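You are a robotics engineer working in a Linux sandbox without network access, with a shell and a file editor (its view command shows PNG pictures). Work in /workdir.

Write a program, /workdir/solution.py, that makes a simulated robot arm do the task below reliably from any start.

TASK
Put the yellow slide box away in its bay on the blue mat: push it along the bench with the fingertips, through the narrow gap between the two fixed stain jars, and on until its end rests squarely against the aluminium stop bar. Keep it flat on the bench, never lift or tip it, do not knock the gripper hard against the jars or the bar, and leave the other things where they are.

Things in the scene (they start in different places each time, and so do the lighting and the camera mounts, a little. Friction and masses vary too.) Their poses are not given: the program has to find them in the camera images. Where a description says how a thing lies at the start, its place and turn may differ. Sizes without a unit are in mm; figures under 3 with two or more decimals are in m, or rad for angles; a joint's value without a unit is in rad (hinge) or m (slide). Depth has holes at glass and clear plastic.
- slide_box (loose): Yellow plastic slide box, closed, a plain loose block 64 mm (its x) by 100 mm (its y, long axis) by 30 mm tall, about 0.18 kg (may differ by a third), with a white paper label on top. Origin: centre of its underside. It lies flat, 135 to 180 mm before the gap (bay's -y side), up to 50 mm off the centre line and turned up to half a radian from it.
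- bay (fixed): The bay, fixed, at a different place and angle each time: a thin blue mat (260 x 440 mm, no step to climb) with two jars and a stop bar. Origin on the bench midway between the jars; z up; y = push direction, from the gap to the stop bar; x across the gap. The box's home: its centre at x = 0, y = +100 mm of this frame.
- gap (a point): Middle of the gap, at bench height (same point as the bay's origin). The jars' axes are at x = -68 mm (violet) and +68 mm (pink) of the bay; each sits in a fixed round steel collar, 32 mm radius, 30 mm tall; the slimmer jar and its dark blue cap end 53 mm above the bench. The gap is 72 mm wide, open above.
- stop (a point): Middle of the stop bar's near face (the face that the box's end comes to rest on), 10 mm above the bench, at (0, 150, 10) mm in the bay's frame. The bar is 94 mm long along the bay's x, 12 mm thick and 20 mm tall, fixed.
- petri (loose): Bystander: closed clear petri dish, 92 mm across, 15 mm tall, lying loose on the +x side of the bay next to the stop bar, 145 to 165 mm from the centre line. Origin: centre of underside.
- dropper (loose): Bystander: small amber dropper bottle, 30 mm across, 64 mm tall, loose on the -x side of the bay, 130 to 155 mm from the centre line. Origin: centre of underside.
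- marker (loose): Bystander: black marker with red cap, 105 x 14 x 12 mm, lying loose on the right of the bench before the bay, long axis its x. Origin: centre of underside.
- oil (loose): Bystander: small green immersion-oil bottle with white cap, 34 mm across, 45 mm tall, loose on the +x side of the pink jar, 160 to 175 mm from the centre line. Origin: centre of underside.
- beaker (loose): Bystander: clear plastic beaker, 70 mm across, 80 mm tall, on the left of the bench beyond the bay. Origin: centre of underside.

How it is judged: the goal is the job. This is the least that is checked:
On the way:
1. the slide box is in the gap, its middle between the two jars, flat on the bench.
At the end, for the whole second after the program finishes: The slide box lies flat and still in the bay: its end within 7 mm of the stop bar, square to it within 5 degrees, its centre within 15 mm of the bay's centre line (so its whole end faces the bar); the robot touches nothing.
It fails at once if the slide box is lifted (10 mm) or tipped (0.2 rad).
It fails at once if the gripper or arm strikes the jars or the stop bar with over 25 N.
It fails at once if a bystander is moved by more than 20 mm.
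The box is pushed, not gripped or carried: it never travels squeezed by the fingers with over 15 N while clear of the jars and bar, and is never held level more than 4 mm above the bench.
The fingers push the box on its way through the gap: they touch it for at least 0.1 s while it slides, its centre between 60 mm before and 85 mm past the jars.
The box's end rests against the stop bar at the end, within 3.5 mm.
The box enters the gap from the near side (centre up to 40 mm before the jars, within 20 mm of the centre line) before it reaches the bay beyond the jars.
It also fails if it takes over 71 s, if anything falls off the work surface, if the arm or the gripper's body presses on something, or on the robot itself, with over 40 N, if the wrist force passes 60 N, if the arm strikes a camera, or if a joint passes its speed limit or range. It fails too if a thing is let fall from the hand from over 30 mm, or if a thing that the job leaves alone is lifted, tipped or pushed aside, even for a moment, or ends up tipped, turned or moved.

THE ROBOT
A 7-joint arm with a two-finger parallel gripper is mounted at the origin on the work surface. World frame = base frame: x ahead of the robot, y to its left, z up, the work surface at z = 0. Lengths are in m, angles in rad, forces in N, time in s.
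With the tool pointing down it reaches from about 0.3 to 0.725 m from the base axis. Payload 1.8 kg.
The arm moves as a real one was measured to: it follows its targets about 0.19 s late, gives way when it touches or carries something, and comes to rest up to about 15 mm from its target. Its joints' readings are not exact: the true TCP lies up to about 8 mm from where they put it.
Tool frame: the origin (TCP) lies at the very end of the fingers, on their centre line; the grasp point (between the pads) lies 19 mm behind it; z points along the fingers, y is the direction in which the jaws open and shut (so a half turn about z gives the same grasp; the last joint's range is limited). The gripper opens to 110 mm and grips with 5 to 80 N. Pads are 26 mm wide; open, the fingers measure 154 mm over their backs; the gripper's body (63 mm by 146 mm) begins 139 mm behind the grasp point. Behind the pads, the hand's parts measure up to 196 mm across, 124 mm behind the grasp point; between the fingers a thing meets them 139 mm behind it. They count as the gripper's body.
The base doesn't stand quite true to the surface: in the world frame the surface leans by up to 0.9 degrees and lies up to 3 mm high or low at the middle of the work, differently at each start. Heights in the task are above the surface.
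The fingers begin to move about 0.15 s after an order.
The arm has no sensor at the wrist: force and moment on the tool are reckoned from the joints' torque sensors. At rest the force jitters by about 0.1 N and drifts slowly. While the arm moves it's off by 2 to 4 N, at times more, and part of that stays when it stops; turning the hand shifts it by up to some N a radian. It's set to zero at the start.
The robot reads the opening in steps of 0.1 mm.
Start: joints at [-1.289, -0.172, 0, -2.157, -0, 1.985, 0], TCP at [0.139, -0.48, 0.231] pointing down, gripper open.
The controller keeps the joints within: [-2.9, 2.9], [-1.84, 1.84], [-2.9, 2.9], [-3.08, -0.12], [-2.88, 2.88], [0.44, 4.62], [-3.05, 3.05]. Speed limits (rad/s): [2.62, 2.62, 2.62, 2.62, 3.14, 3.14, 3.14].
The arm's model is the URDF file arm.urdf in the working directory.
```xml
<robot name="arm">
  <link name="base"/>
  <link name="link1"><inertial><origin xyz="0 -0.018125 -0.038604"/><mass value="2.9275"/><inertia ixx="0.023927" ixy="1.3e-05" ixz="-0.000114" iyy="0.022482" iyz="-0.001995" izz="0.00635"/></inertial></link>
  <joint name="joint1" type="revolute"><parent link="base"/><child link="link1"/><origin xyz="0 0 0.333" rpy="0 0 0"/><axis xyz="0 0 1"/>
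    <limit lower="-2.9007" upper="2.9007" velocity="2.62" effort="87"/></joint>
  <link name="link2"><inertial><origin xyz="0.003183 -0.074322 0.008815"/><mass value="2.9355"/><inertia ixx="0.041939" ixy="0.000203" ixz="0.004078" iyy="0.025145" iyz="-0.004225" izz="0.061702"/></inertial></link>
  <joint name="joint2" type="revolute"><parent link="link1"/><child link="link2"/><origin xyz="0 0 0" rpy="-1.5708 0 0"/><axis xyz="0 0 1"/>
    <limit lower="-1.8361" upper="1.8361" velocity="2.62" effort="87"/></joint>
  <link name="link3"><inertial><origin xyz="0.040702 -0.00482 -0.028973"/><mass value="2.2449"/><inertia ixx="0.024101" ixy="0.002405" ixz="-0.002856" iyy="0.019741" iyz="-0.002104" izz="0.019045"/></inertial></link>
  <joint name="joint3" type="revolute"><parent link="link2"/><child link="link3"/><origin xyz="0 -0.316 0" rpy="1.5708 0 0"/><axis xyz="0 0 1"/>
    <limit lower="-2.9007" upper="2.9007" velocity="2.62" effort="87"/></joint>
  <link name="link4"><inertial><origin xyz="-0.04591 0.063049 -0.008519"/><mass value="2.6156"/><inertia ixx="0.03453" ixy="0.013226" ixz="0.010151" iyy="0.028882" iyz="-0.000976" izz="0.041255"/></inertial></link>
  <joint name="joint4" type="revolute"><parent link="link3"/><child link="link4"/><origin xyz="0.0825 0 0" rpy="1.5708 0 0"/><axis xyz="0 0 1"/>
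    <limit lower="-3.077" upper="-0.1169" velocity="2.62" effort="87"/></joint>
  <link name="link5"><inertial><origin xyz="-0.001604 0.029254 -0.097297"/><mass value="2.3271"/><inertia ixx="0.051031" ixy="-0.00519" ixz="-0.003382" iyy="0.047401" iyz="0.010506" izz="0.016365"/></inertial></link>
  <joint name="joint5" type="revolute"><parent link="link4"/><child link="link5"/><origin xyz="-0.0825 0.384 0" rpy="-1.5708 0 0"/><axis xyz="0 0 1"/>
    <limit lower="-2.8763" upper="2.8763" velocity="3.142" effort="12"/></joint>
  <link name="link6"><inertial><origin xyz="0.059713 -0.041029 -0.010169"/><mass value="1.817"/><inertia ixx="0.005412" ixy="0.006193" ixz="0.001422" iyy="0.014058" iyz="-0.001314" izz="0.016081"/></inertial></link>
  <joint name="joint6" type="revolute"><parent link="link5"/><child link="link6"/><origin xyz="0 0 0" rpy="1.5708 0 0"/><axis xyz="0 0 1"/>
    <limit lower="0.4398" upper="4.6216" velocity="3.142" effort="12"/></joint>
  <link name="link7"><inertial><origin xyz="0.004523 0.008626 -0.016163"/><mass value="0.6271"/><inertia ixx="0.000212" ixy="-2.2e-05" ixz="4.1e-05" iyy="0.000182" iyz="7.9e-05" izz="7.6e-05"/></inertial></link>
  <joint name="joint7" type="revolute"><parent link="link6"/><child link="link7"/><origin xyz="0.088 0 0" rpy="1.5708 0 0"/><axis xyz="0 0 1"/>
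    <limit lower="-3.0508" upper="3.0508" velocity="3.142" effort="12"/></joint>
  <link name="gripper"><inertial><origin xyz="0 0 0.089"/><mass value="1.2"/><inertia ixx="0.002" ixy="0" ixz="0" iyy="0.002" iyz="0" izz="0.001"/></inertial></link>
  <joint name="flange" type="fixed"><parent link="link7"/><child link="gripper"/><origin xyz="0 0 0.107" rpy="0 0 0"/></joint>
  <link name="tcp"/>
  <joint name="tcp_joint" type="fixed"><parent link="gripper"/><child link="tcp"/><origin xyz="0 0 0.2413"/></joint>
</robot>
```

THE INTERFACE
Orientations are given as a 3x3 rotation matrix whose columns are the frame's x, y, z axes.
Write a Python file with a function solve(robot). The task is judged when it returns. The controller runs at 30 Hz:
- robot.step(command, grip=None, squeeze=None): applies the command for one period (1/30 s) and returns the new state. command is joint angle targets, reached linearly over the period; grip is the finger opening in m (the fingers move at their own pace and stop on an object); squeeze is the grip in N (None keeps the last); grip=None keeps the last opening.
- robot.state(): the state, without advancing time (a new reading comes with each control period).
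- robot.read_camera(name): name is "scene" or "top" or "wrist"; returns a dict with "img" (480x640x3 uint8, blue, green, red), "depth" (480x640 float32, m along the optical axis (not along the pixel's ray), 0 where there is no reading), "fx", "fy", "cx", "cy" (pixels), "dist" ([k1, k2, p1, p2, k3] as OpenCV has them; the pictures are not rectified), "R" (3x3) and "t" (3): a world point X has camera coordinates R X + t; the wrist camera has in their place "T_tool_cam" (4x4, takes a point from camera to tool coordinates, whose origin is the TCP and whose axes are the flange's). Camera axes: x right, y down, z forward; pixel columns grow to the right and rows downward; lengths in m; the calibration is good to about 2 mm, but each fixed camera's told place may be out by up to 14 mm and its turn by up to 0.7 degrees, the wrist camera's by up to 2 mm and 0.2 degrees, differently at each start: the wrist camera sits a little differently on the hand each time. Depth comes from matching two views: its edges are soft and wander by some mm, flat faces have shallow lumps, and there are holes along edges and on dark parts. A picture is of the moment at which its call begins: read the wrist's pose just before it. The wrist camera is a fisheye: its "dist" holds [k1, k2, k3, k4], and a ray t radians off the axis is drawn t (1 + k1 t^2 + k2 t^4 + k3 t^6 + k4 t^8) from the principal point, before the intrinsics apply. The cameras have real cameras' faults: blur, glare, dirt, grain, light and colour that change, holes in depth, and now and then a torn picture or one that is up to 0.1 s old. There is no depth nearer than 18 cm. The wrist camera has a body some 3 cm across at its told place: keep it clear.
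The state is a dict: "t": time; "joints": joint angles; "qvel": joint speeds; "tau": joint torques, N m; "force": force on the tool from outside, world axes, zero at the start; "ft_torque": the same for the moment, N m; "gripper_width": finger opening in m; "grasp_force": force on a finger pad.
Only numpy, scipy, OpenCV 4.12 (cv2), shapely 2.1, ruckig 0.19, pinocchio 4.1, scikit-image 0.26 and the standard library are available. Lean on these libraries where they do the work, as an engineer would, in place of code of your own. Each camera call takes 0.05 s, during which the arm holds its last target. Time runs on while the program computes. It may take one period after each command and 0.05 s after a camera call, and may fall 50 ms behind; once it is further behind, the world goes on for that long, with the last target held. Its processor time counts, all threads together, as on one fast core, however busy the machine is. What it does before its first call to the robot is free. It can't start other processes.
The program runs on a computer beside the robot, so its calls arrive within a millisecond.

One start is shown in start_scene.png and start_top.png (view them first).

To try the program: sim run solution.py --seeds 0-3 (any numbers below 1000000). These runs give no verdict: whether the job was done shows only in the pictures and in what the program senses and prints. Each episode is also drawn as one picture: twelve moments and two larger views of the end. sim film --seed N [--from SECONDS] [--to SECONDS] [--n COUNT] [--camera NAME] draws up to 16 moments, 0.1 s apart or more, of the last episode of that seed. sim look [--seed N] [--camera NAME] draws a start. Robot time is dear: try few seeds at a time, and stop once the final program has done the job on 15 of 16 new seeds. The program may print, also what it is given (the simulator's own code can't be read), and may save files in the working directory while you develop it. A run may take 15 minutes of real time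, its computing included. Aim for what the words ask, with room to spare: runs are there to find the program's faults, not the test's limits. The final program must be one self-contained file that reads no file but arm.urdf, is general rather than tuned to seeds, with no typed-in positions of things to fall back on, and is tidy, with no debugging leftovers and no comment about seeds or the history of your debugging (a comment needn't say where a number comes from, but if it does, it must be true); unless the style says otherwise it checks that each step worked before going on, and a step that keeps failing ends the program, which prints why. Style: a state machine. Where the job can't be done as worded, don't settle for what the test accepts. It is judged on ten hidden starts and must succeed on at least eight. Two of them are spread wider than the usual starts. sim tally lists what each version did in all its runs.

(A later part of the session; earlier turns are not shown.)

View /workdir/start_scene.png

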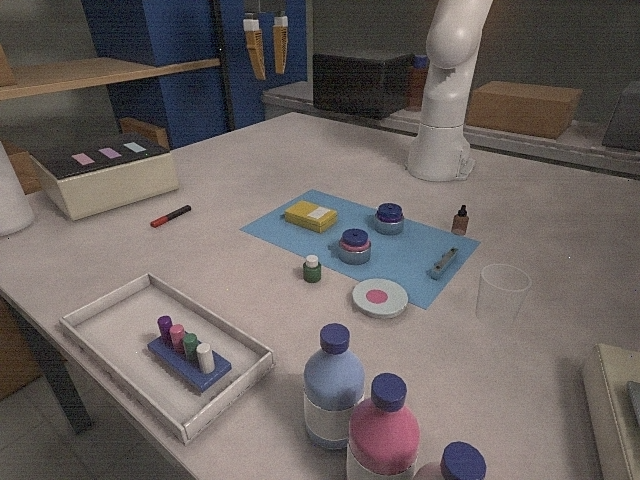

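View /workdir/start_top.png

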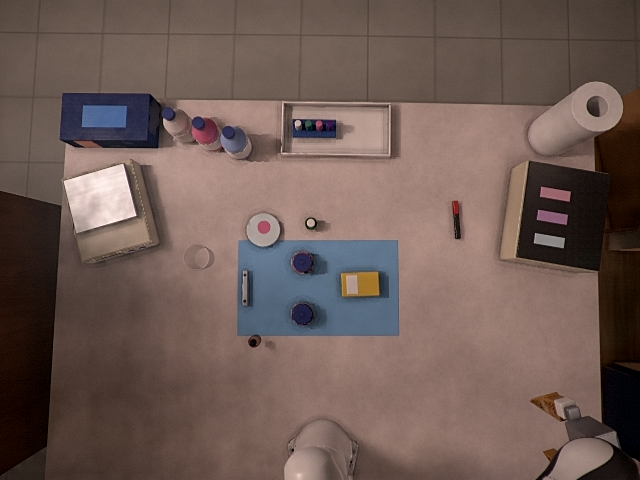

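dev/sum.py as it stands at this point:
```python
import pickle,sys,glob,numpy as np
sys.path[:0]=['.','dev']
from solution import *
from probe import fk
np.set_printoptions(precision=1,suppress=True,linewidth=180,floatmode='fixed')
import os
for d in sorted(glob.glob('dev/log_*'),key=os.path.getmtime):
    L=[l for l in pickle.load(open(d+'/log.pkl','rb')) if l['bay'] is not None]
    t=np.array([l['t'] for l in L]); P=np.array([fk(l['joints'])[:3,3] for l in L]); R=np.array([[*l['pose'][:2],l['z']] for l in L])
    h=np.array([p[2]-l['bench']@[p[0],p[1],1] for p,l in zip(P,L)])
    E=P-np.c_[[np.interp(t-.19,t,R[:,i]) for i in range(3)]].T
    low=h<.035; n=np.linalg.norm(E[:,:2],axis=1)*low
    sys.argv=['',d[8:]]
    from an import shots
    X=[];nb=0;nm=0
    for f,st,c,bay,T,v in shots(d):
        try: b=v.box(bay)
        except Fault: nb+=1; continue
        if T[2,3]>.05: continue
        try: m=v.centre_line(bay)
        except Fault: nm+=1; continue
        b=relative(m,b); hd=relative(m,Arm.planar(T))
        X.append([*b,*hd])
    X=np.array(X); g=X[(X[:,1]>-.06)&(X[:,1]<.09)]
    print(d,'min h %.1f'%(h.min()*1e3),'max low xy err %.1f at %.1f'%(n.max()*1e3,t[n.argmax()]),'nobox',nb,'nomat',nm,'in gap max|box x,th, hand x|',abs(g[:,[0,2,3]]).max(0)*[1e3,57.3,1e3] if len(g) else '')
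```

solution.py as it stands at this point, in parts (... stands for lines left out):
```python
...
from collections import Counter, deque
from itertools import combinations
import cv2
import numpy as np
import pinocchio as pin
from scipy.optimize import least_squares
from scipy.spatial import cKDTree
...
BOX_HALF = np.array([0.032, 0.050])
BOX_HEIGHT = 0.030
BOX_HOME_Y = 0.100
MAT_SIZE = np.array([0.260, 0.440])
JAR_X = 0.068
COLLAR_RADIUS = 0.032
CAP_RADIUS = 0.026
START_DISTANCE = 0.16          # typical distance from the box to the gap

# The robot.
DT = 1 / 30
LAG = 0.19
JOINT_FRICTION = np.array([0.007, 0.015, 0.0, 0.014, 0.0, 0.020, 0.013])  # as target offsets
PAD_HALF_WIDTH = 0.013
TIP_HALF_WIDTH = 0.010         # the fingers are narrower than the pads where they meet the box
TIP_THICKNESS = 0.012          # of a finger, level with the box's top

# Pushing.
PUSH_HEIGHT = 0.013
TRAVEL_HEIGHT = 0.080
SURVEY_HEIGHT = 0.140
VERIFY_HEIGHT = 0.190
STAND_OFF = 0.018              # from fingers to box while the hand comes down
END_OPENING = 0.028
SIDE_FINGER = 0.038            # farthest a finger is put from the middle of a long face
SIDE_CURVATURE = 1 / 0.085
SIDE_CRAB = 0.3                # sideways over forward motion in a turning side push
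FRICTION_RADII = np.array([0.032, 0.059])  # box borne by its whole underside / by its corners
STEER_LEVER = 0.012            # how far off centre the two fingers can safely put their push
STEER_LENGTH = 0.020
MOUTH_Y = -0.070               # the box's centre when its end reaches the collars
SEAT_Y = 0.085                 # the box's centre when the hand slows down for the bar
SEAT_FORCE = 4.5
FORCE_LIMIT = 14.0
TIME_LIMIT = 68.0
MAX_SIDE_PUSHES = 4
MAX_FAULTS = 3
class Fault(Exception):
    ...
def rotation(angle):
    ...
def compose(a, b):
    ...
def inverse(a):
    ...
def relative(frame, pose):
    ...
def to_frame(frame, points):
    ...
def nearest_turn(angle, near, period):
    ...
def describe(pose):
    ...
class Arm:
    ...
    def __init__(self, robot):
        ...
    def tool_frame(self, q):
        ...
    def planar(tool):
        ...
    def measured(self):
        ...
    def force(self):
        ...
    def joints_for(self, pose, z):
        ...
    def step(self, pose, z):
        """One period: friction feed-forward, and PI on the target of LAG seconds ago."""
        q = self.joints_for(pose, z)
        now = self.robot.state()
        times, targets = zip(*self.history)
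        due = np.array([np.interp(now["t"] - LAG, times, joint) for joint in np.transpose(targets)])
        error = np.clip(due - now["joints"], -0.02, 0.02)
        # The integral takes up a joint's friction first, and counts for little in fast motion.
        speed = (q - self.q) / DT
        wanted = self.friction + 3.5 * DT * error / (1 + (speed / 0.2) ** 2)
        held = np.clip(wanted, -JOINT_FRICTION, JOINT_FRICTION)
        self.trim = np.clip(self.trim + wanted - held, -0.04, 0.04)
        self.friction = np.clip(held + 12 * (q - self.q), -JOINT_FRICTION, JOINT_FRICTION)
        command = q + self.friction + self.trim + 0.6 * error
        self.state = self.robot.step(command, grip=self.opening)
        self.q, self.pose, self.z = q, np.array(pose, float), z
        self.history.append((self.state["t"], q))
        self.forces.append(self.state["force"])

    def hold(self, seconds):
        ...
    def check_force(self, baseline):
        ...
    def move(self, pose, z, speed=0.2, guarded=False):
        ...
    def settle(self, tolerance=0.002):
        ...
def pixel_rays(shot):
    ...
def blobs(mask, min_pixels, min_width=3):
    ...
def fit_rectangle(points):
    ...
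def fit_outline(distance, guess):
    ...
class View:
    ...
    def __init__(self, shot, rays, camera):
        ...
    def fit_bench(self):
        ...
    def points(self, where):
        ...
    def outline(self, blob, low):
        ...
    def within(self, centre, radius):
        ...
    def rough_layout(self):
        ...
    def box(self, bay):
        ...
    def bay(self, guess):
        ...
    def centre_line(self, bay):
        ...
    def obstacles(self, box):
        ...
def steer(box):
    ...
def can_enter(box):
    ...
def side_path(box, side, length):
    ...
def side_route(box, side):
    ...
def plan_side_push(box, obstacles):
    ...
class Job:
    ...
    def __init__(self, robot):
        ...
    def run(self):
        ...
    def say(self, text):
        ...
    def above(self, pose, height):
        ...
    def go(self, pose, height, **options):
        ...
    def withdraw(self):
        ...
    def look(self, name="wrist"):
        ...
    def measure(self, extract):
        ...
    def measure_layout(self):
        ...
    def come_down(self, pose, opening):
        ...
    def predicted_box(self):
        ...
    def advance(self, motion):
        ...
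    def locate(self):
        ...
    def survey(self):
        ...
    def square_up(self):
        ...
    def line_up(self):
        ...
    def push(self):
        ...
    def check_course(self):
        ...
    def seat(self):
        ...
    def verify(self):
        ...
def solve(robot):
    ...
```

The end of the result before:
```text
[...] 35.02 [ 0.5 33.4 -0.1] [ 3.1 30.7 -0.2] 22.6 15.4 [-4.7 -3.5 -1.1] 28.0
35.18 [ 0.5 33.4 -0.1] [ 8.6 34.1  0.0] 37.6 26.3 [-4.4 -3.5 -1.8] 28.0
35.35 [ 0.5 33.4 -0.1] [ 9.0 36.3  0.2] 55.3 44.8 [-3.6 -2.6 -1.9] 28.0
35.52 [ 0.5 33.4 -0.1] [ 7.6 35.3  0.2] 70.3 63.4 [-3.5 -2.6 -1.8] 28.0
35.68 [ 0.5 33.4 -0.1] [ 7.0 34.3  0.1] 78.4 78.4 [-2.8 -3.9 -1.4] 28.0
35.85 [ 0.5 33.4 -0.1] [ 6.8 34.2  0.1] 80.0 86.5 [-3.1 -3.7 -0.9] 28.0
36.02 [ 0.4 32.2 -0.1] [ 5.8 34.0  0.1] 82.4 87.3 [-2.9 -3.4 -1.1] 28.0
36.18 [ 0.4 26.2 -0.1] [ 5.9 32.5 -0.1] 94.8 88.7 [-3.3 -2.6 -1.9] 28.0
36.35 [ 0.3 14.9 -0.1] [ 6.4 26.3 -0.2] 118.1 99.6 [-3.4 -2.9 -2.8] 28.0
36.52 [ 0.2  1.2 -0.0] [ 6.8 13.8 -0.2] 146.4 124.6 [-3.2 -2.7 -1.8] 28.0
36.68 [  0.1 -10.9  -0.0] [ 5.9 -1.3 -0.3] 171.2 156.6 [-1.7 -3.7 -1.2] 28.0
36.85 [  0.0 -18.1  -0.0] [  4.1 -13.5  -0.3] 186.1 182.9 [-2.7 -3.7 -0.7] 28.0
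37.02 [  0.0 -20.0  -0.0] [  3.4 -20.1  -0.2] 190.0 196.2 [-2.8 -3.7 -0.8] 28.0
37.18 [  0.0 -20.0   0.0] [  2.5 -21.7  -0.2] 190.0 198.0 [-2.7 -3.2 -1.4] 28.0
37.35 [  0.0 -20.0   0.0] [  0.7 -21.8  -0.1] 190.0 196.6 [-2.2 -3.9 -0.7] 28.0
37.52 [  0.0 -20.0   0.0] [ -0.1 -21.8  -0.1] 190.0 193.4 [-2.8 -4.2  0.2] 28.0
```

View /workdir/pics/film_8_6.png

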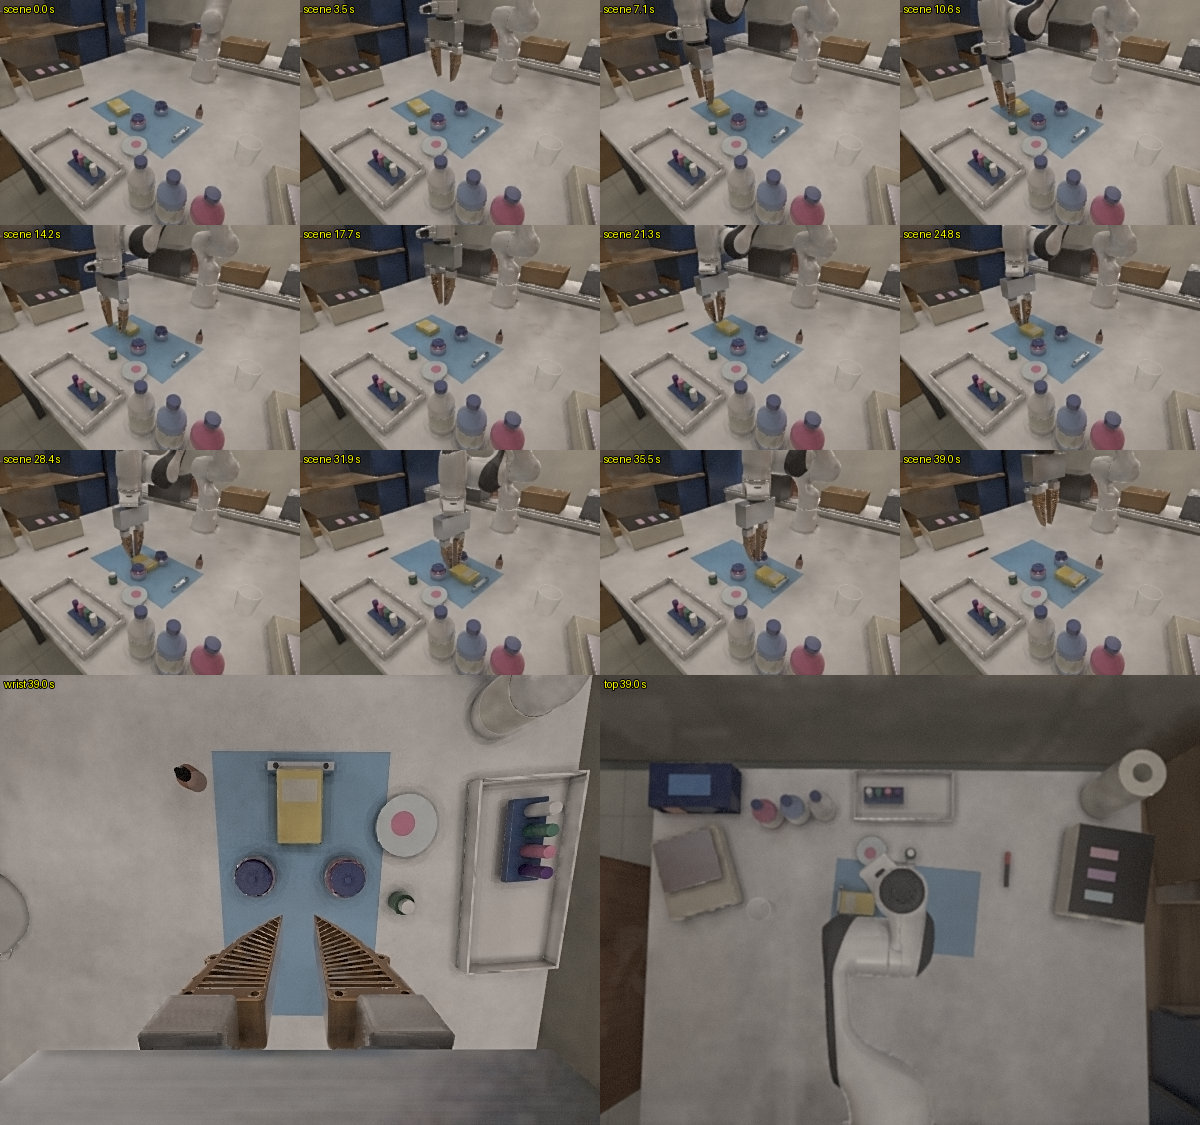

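```bash
cd /workdir; python - <<'E'
s=open('solution.py').read()
a=s.index("        # The integral takes up"); b=s.index("        command = q + self.friction")
s=s[:a]+'''        # The integral counts for little in fast motion; in a resting joint it takes up the friction first.
        speed = (q - self.q) / DT
        gain = 3.5 * DT * error / (1 + (speed / 0.2) ** 2)
        resting = np.abs(speed) < 0.002
        friction = np.clip(self.friction + np.where(resting, gain, 8 * (q - self.q)),
                           -JOINT_FRICTION, JOINT_FRICTION)
        self.trim = np.clip(self.trim + gain - resting * (friction - self.friction), -0.04, 0.04)
        self.friction = friction
'''+s[b:]
s=s.replace("[0.007, 0.015, 0.0, 0.014, 0.0, 0.020, 0.013]","[0.006, 0.013, 0.0, 0.012, 0.0, 0.018, 0.013]")
s=s.replace("PUSH_HEIGHT = 0.013","PUSH_HEIGHT = 0.014")
open('solution.py','w').write(s)
E
rm -r dev/log_*; cat solution.py dev/tail.py > dev/run.py; sim run dev/run.py --seeds 6-9; python dev/sum.py
```

```text
seed 6: ran (35.27 s)
  peaks (forces smoothed over 0.04 s; joint_speed as a share of its limit): {'wrist_N': 6.88, 'joint_speed': 0.5}
  printed:
    [  3.8 s] box at x +48.6 mm, y -150.7 mm, -9.5 deg
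    [ 14.0 s] box at x -5.1 mm, y -146.1 mm, +0.1 deg
    [ 30.5 s] stopped pushing at 4.9 N
    [ 33.9 s] done: box at x -1.8 mm, y +99.8 mm, +0.4 deg
    dev/log_24605
seed 7: ran (33.63 s)
  peaks (forces smoothed over 0.04 s; joint_speed as a share of its limit): {'wrist_N': 6.85, 'joint_speed': 0.53}
  printed:
    [  4.4 s] box at x -19.3 mm, y -139.6 mm, +18.5 deg
    [ 13.1 s] box at x +5.0 mm, y -129.2 mm, +3.9 deg
    [ 28.9 s] stopped pushing at 4.7 N
    [ 32.3 s] done: box at x +1.0 mm, y +99.8 mm, +0.7 deg
    dev/log_6009
seed 8: ran (35.22 s)
  peaks (forces smoothed over 0.04 s; joint_speed as a share of its limit): {'wrist_N': 6.77, 'joint_speed': 0.5}
  printed:
    [  3.6 s] box at x +36.9 mm, y -161.2 mm, -6.8 deg
    [ 13.5 s] box at x -6.0 mm, y -159.2 mm, -0.3 deg
    [ 30.4 s] stopped pushing at 4.6 N
    [ 33.9 s] done: box at x -1.9 mm, y +99.8 mm, -0.1 deg
    dev/log_34251
seed 9: ran (35.7 s)
  peaks (forces smoothed over 0.04 s; joint_speed as a share of its limit): {'wrist_N': 7.05, 'joint_speed': 0.51}
  printed:
    [  0.1 s] LOCATE: the yellow box is not to be seen on the mat
    [  4.3 s] box at x +21.4 mm, y -138.1 mm, +24.2 deg
    [ 14.2 s] box at x -3.6 mm, y -148.7 mm, +7.5 deg
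    [ 30.9 s] stopped pushing at 4.6 N
    [ 34.4 s] done: box at x -0.9 mm, y +99.5 mm, +0.2 deg
    dev/log_16522
seed 6 drawn, picture: /workdir/pics/film_12_6.png
seed 7 drawn, picture: /workdir/pics/film_12_7.png
seed 8 drawn, picture: /workdir/pics/film_12_8.png
seed 9 drawn, picture: /workdir/pics/film_12_9.png
4 run
dev/log_6009 min h 12.6 max low xy err 10.0 at 29.7 nobox 0 nomat 0 in gap max|box x,th, hand x| [1.4 0.5 2.6]
dev/log_34251 min h 12.8 max low xy err 8.9 at 11.1 nobox 0 nomat 0 in gap max|box x,th, hand x| [1.3 0.4 1.6]
dev/log_24605 min h 12.6 max low xy err 9.5 at 8.5 nobox 0 nomat 0 in gap max|box x,th, hand x| [3.8 0.3 2.5]
dev/log_16522 min h 12.6 max low xy err 9.3 at 11.8 nobox 0 nomat 0 in gap max|box x,th, hand x| [2.2 0.3 1.2]
```

```bash
cd /workdir; cat > dev/top.py <<'E'
import pickle,sys,glob,numpy as np
sys.path[:0]=['.','dev']
from solution import *
o=[]
for f in sorted(glob.glob('dev/log_*/s00[01].pkl')):
    st,c,_,_=pickle.load(open(f,'rb'))
    if 'R' not in c: continue
    c['depth']=c['depth'].astype('f4')/1e4
    v=View(c,pixel_rays(c),np.linalg.inv(np.vstack([np.c_[c['R'],c['t']],[0,0,0,1]])))
    try: r=v.rough_layout()
    except Fault as e: r=e
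    print(f,r,[len(b[0]) for b in blobs((v.yellowness > 0.12) & (np.abs(v.height - BOX_HEIGHT) < 0.02),30)])
    g=lambda a:cv2.applyColorMap(np.clip(a,0,255).astype('u1'),cv2.COLORMAP_JET)
    o.append(np.hstack([x[150:370,190:450] for x in (c['img'],g(v.yellowness*600),g(v.blueness*600+100),g(v.height*4000+20))]))
cv2.imwrite('dev/a.png',np.vstack(o))
E
python dev/top.py; python dev/an.py 6009 l 3 | awk '$1>27.5 && $1<31.5'; python dev/an.py 24605 l 3 | awk '$1>6 && $1<12'; python dev/an.py 24605 s | tail -16
```

View /workdir/dev/a.png

```text
dev/log_16522/s000.pkl the yellow box is not to be seen on the mat [141, 78]
dev/log_16522/s001.pkl [0.48537139 0.11800895 0.1891527 ] [463, 64]
dev/log_24605/s000.pkl [ 0.5223218  -0.0014588  -0.08274135] [493, 116]
dev/log_34251/s000.pkl [0.42779353 0.02834055 0.19779947] [892]
dev/log_6009/s000.pkl [ 0.48840517  0.15833451 -0.18596588] [683]
27.53 [-1.8 33.9 -0.5] [-1.7 31.6 -0.5] 14.0 13.9 [-2.7 -2.9 -0.4] 28.0
27.63 [-1.8 35.1 -0.5] [-1.8 33.1 -0.5] 14.0 13.9 [-2.6 -2.8 -0.2] 28.0
27.73 [-1.8 36.3 -0.5] [-1.9 34.6 -0.5] 14.0 13.9 [-2.4 -3.0 -0.3] 28.0
27.83 [-1.8 37.5 -0.5] [-1.9 35.9 -0.5] 14.0 13.9 [-2.4 -3.3  0.1] 28.0
27.93 [-1.8 38.7 -0.5] [-1.9 37.0 -0.5] 14.0 14.0 [-2.4 -3.3  0.1] 28.0
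28.03 [-1.8 39.9 -0.5] [-1.8 37.9 -0.5] 14.0 14.0 [-2.4 -3.4  0.2] 28.0
28.13 [-1.8 41.1 -0.5] [-1.8 39.0 -0.5] 14.0 14.0 [-2.7 -3.4  0.3] 28.0
28.23 [-1.8 42.3 -0.5] [-1.7 40.2 -0.5] 14.0 14.0 [-2.7 -3.3  0.3] 28.0
28.33 [-1.8 43.5 -0.5] [-1.8 41.6 -0.5] 14.0 14.0 [-2.4 -3.2  0.4] 28.0
28.43 [-1.7 44.7 -0.5] [-2.0 42.6 -0.5] 14.0 14.0 [-2.8 -4.4  0.9] 28.0
28.53 [-1.7 45.9 -0.5] [-2.2 42.6 -0.6] 14.0 14.0 [-2.7 -4.3  0.8] 28.0
28.63 [-1.7 47.1 -0.5] [-2.2 42.7 -0.6] 14.0 14.0 [-2.8 -5.0  0.9] 28.0
28.73 [-1.7 48.3 -0.5] [-2.3 42.8 -0.7] 14.0 14.0 [-2.9 -6.1  1.1] 28.0
28.83 [-1.7 49.5 -0.5] [-2.3 42.9 -0.7] 14.0 14.1 [-3.1 -7.2  1.3] 28.0
28.93 [-1.7 50.3 -0.5] [-2.3 43.0 -0.7] 14.0 14.1 [-3.3 -8.6  1.8] 28.0
29.03 [-1.7 49.4 -0.5] [-2.3 43.0 -0.7] 14.0 14.0 [-3.5 -8.6  2.1] 28.0
29.13 [-1.7 46.5 -0.5] [-2.2 42.8 -0.8] 14.0 14.0 [-3.7 -7.4  1.5] 28.0
29.23 [-1.8 42.3 -0.5] [-2.2 42.9 -0.8] 14.1 14.1 [-3.9 -7.5  1.0] 28.0
29.33 [-1.8 38.1 -0.5] [-2.1 42.9 -0.7] 14.1 14.1 [-4.9 -7.3  0.7] 28.0
29.43 [-1.8 35.2 -0.5] [-1.5 42.7 -0.6] 14.1 14.2 [-4.5 -5.9 -0.5] 28.0
29.53 [-1.8 34.3 -0.5] [ 0.4 42.5 -0.5] 14.1 14.2 [-4.0 -3.0 -0.6] 28.0
29.63 [-1.8 34.3 -0.5] [ 3.4 42.2 -0.4] 14.2 14.4 [-3.8 -1.1 -0.2] 28.0
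29.73 [-1.8 34.3 -0.5] [ 4.9 41.4 -0.4] 15.8 15.1 [-3.4 -0.4 -0.3] 28.0
29.83 [-1.8 34.3 -0.5] [ 3.9 39.3 -0.5] 20.0 15.5 [-3.1 -0.3 -0.5] 28.0
29.93 [-1.8 34.3 -0.5] [ 3.4 37.9 -0.5] 27.0 17.6 [-2.9 -0.4 -1.6] 28.0
30.03 [-1.8 34.3 -0.5] [ 4.3 37.8 -0.5] 36.4 23.6 [-2.8 -0.7 -1.4] 28.0
30.13 [-1.8 34.3 -0.5] [ 3.3 37.4 -0.5] 47.1 32.2 [-3.3 -0.4 -1.4] 28.0
30.23 [-1.8 34.3 -0.5] [ 1.5 36.9 -0.5] 57.7 42.7 [-3.6  0.3 -0.9] 28.0
30.33 [-1.8 34.3 -0.5] [ 0.4 36.5 -0.5] 67.1 53.9 [-3.8 -0.6 -1.1] 28.0
30.43 [-1.8 34.3 -0.5] [ 0.2 36.1 -0.5] 74.2 64.6 [-3.1 -0.3 -0.6] 28.0
30.53 [-1.8 34.3 -0.5] [ 0.1 35.5 -0.5] 78.3 73.5 [-3.3  0.2 -0.6] 28.0
30.63 [-1.8 34.3 -0.5] [-0.4 34.9 -0.5] 79.9 79.2 [-3.5  0.1 -0.2] 28.0
30.73 [-1.8 34.3 -0.5] [-1.0 34.5 -0.5] 80.0 81.5 [-3.5  0.5 -0.6] 28.0
30.83 [-1.8 33.7 -0.5] [-1.8 34.3 -0.5] 81.3 81.5 [-3.3  0.3 -0.9] 28.0
30.93 [-1.7 31.4 -0.5] [-2.3 34.1 -0.5] 85.9 81.4 [-3.1  0.5 -1.0] 28.0
31.03 [-1.6 27.0 -0.4] [-2.0 33.1 -0.5] 94.8 82.6 [-3.2  0.8 -1.4] 28.0
31.13 [-1.4 20.6 -0.4] [-0.9 30.5 -0.4] 107.8 87.0 [-2.9  0.8 -2.1] 28.0
31.23 [-1.1 12.8 -0.3] [ 0.4 25.6 -0.4] 123.6 96.5 [-2.4  0.6 -2.0] 28.0
31.33 [-0.8  4.3 -0.2] [ 1.2 18.3 -0.4] 140.7 111.3 [-2.7  0.4 -0.9] 28.0
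31.43 [-0.6 -3.8 -0.2] [ 1.1  9.3 -0.3] 157.2 129.6 [-2.3 -0.0 -1.2] 28.0
6.08 [ 107.8 -160.5  -99.5] [ 107.5 -160.1  -99.5] 77.4 77.8 [-2.8 -0.3  1.4] 76.0
6.18 [ 107.8 -160.5  -99.5] [ 104.8 -159.8  -99.6] 74.8 74.6 [-2.3 -0.4  1.3] 76.0
6.28 [ 107.8 -160.5  -99.5] [ 103.4 -159.5  -99.6] 71.2 71.4 [-2.5  0.2  1.8] 76.0
6.38 [ 107.8 -160.5  -99.5] [ 104.4 -159.7  -99.6] 66.7 69.4 [-3.0  0.3  1.6] 76.0
6.48 [ 107.8 -160.5  -99.5] [ 105.9 -160.0  -99.6] 61.4 67.7 [-3.5 -0.1  1.6] 76.0
6.58 [ 107.8 -160.5  -99.5] [ 106.6 -160.1  -99.6] 55.4 64.7 [-3.4  0.1  1.7] 76.0
6.68 [ 107.8 -160.5  -99.5] [ 106.5 -160.1  -99.6] 49.1 59.5 [-3.1 -0.1  1.2] 76.0
6.78 [ 107.8 -160.5  -99.5] [ 106.3 -160.1  -99.6] 42.7 52.6 [-2.9  0.3  1.3] 76.0
6.88 [ 107.8 -160.5  -99.5] [ 106.2 -160.1  -99.6] 36.5 44.8 [-2.8  0.2  0.9] 76.0
6.98 [ 107.8 -160.5  -99.5] [ 106.5 -160.1  -99.6] 30.8 37.8 [-2.5  0.2  0.8] 76.0
7.08 [ 107.8 -160.5  -99.5] [ 107.0 -160.2  -99.6] 25.7 32.0 [-3.5  0.2  1.0] 76.0
7.18 [ 107.8 -160.5  -99.5] [ 107.5 -160.2  -99.6] 21.4 27.5 [-3.3 -0.3  1.4] 76.0
7.28 [ 107.8 -160.5  -99.5] [ 107.7 -160.3  -99.6] 18.2 23.9 [-3.1 -0.3  1.7] 76.0
7.38 [ 107.8 -160.5  -99.5] [ 107.7 -160.3  -99.6] 15.9 20.5 [-3.1 -0.4  1.9] 76.0
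7.48 [ 107.8 -160.5  -99.5] [ 107.6 -160.3  -99.6] 14.6 17.5 [-3.0 -0.5  1.8] 76.0
7.58 [ 107.8 -160.5  -99.5] [ 107.5 -160.3  -99.6] 14.1 15.2 [-2.9 -0.5  1.7] 76.0
7.68 [ 107.8 -160.5  -99.5] [ 107.6 -160.2  -99.6] 14.0 13.9 [-2.8 -0.4  1.8] 76.0
7.78 [ 107.8 -160.5  -99.5] [ 107.7 -160.3  -99.6] 14.0 13.6 [-2.8 -0.2  1.9] 76.0
7.88 [ 107.8 -160.5  -99.5] [ 107.9 -160.3  -99.6] 14.0 13.7 [-2.8 -0.1  2.0] 76.0
7.98 [ 107.8 -160.5  -99.5] [ 108.0 -160.3  -99.6] 14.0 13.7 [-2.9 -0.2  2.0] 76.0
8.08 [ 107.6 -160.5  -99.5] [ 107.9 -160.3  -99.6] 14.0 13.6 [-2.9 -0.1  1.9] 76.0
8.18 [ 106.8 -160.4  -99.5] [ 108.8 -160.5  -99.6] 14.0 13.9 [-3.2 -0.2  1.3] 76.0
8.28 [ 105.3 -160.1  -99.5] [ 111.8 -161.0  -99.6] 14.0 15.9 [-3.3  0.1 -0.2] 76.0
8.38 [ 103.3 -159.8  -99.5] [ 113.9 -161.4  -99.6] 14.0 19.8 [-3.5  0.2 -0.5] 76.0
8.48 [ 100.7 -159.4  -99.5] [ 114.6 -161.6  -99.6] 14.0 22.3 [-2.8  0.1  0.0] 76.0
8.58 [  97.7 -158.9  -99.5] [ 111.2 -160.9  -99.6] 14.0 20.9 [-1.9  0.0  1.3] 76.0
8.68 [  94.3 -158.3  -99.5] [ 104.7 -159.8  -99.6] 14.0 17.0 [-2.0  0.5  0.8] 76.0
8.78 [  90.6 -157.7  -99.5] [  98.5 -158.6  -99.6] 14.0 13.6 [-2.1  0.4  0.7] 76.0
8.88 [  87.1 -154.4  -97.2] [  95.0 -158.0  -99.4] 14.0 12.9 [-2.0 -0.3  0.5] 76.0
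8.98 [  83.3 -150.7  -94.4] [  92.6 -157.3  -98.0] 14.0 14.5 [-1.6  0.3 -0.0] 76.0
9.08 [  79.1 -147.0  -91.5] [  89.7 -155.6  -96.0] 14.0 16.6 [-1.2 -0.8 -0.2] 76.0
9.18 [  74.8 -145.2  -90.0] [  85.3 -152.0  -93.5] 14.0 17.7 [-2.1 -1.8 -0.3] 76.0
9.28 [  70.5 -145.2  -90.0] [  80.3 -148.2  -91.6] 14.0 17.4 [-1.1 -1.7  0.3] 76.0
9.38 [  66.2 -145.2  -90.0] [  75.2 -147.2  -90.7] 14.0 16.4 [-1.2 -2.6  0.1] 76.0
9.48 [  62.1 -145.2  -90.0] [  70.4 -146.5  -90.0] 14.0 15.4 [-1.0 -2.6  0.0] 76.0
9.58 [  58.1 -145.2  -90.0] [  66.0 -145.7  -89.8] 14.0 14.7 [-0.5 -2.3  0.3] 76.0
9.68 [  54.5 -145.2  -90.0] [  61.8 -145.2  -89.8] 14.0 14.6 [-0.8 -2.0  0.2] 76.0
9.78 [  51.2 -145.2  -90.0] [  57.5 -145.2  -89.9] 14.0 14.6 [-0.9 -1.9 -0.1] 76.0
9.88 [  48.3 -145.2  -90.0] [  53.5 -145.3  -89.9] 14.0 14.6 [-1.2 -1.5 -0.2] 76.0
9.98 [  45.9 -145.2  -90.0] [  49.9 -145.4  -90.0] 14.0 14.6 [-1.3 -0.8 -0.3] 76.0
10.08 [  44.0 -145.2  -90.0] [  47.0 -145.4  -90.1] 14.0 14.6 [-1.5 -0.2  0.2] 76.0
10.18 [  42.7 -145.2  -90.0] [  44.8 -145.2  -90.0] 14.0 14.6 [-1.5 -0.4  0.6] 76.0
10.28 [  42.1 -145.2  -90.0] [  43.1 -145.0  -90.0] 14.0 14.6 [-1.4 -0.6  0.4] 76.0
10.38 [  42.0 -145.2  -90.0] [  42.1 -144.9  -90.0] 14.0 14.6 [-1.7 -0.7  0.4] 76.0
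10.48 [  42.0 -145.2  -90.0] [  41.6 -145.0  -90.0] 14.0 14.5 [-1.6 -0.5  0.7] 76.0
10.58 [  42.0 -145.2  -90.0] [  41.7 -145.0  -90.0] 14.0 14.6 [-1.6 -0.5  0.6] 76.0
10.68 [  42.1 -145.2  -90.0] [  41.6 -145.0  -90.0] 14.0 14.6 [-1.6 -0.5  0.6] 76.0
10.78 [  43.0 -145.2  -90.0] [  41.7 -144.9  -90.0] 14.5 14.6 [-1.7 -0.5  0.6] 76.0
10.88 [  44.9 -145.2  -90.0] [  41.6 -144.9  -90.0] 15.4 14.5 [-1.7 -0.5  0.8] 76.0
10.98 [  47.2 -145.2  -90.0] [  41.1 -144.8  -90.0] 16.6 13.9 [-2.0 -0.9  0.7] 76.0
11.08 [  49.1 -145.2  -90.0] [  40.7 -144.3  -90.0] 17.5 13.3 [-2.4 -1.3  0.6] 76.0
11.18 [  50.0 -145.2  -90.0] [  41.0 -143.5  -89.9] 18.0 13.6 [-3.2 -1.2  0.2] 76.0
11.28 [  50.0 -145.2  -90.0] [  43.1 -143.2  -89.8] 18.0 15.1 [-3.5 -0.9  0.2] 76.0
11.38 [  50.0 -145.2  -90.0] [  46.0 -143.6  -89.8] 18.8 17.0 [-4.4 -0.8 -0.4] 76.0
11.48 [  50.0 -145.2  -90.0] [  51.2 -144.5  -89.8] 21.9 20.6 [-4.3 -0.5 -0.7] 76.0
11.58 [  50.0 -145.2  -90.0] [  57.6 -145.6  -89.8] 27.6 26.1 [-3.3 -0.8 -0.5] 76.0
11.68 [  50.0 -145.2  -90.0] [  59.0 -145.8  -89.8] 35.8 30.3 [-2.7 -1.2 -0.7] 76.0
11.78 [  50.0 -145.2  -90.0] [  56.3 -145.3  -89.8] 45.6 33.8 [-2.2 -0.9 -1.0] 76.0
11.88 [  50.0 -145.2  -90.0] [  53.4 -144.9  -89.8] 55.8 39.2 [-2.8 -1.0 -1.6] 76.0
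11.98 [  50.0 -145.2  -90.0] [  51.8 -144.6  -89.8] 65.1 47.8 [-3.4 -0.5 -1.7] 76.0
s028 25.1 h=13.8 box [ -0.6 -24.9  -0.1] held [-1.4 61.0 -0.1] bay [0.6 2.0 0.2] MAT [ 0.4 -0.0  0.0] 0.010
s029 25.3 h=13.8 box [ -0.5 -17.3  -0.1] held [-1.3 60.9 -0.1] MAT [ 0.4  0.0 -0.0] 0.012
s030 25.6 h=13.8 box [-0.6 -9.4 -0.1] held [-1.3 60.9 -0.2] bay [0.6 2.0 0.1] MAT [0.3 0.0 0.1] 0.010
s031 25.8 h=13.8 box [-0.6 -1.2  0.2] held [-1.3 60.9  0.2] bay [0.7 2.2 0.1] MAT [0.4 0.0 0.1] 0.010
s032 26.1 h=13.6 box [-0.9  6.5  0.1] held [-1.4 60.7  0.1] bay [0.8 2.7 0.0] MAT [ 0.4 -0.0  0.1] 0.010
s033 26.3 h=13.7 box [-0.8 14.6  0.1] held [-1.3 60.8  0.1] bay [ 0.7  4.8 -0.1] MAT [ 0.5  0.0 -0.1] 0.010
s034 26.6 h=13.7 box [-1.1 22.8  0.1] held [-1.4 60.9  0.1] bay [ 0.7  2.9 -0.0] MAT [ 0.5 -0.0  0.1] 0.012
s035 26.8 h=13.8 box [-1.3 30.6  0.1] held [-1.3 60.9  0.2] bay [ 0.6  3.1 -0.0] MAT [ 0.4  0.0 -0.0] 0.013
s036 27.1 h=14.4 box [-0.7 38.9 -0.1] held [-1.4 60.9 -0.0] bay [0.6 4.1 0.0] MAT [0.5 0.0 0.1] 0.015
s037 27.3 h=13.8 box [-1.5 46.6  0.0] held [-1.4 61.0  0.1] bay [ 0.5  3.3 -0.2] MAT [0.5 0.0 0.0] 0.010
s038 27.6 h=12.8 box [-2.6 54.5 -0.0] held [-1.1 61.0  0.0] bay [ 0.3  4.6 -0.2] MAT [ 0.2  0.0 -0.1] 0.010
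s039 27.8 h=12.6 box [-3.3 62.6  0.0] held [-1.2 60.8  0.1] bay [ 0.6  4.2 -0.3] MAT [ 0.4  0.0 -0.1] 0.012
s040 28.1 h=12.6 box [-2.3 70.4 -0.0] held [-1.3 60.8 -0.0] bay [ 0.7  4.1 -0.5] MAT [0.6 0.0 0.1] 0.013
s041 28.3 h=12.6 box [-1.5 78.7 -0.3] held [-1.2 60.8 -0.2] bay [1.1 5.5 0.0] MAT [ 0.5  0.0 -0.0] 0.012
s042 33.8 h=190.5 box [-0.7 96.5 -0.1] held [  1.9 116.0  -0.2] bay [ 0.2 -3.5 -0.6] MAT [ 0.3  0.0 -0.4] 0.013
s043 33.9 h=190.6 box [-0.3 96.3 -0.1] held [  1.9 115.8  -0.2] bay [ 0.5 -3.3 -0.6] MAT [ 0.8  0.0 -0.4] 0.013
```

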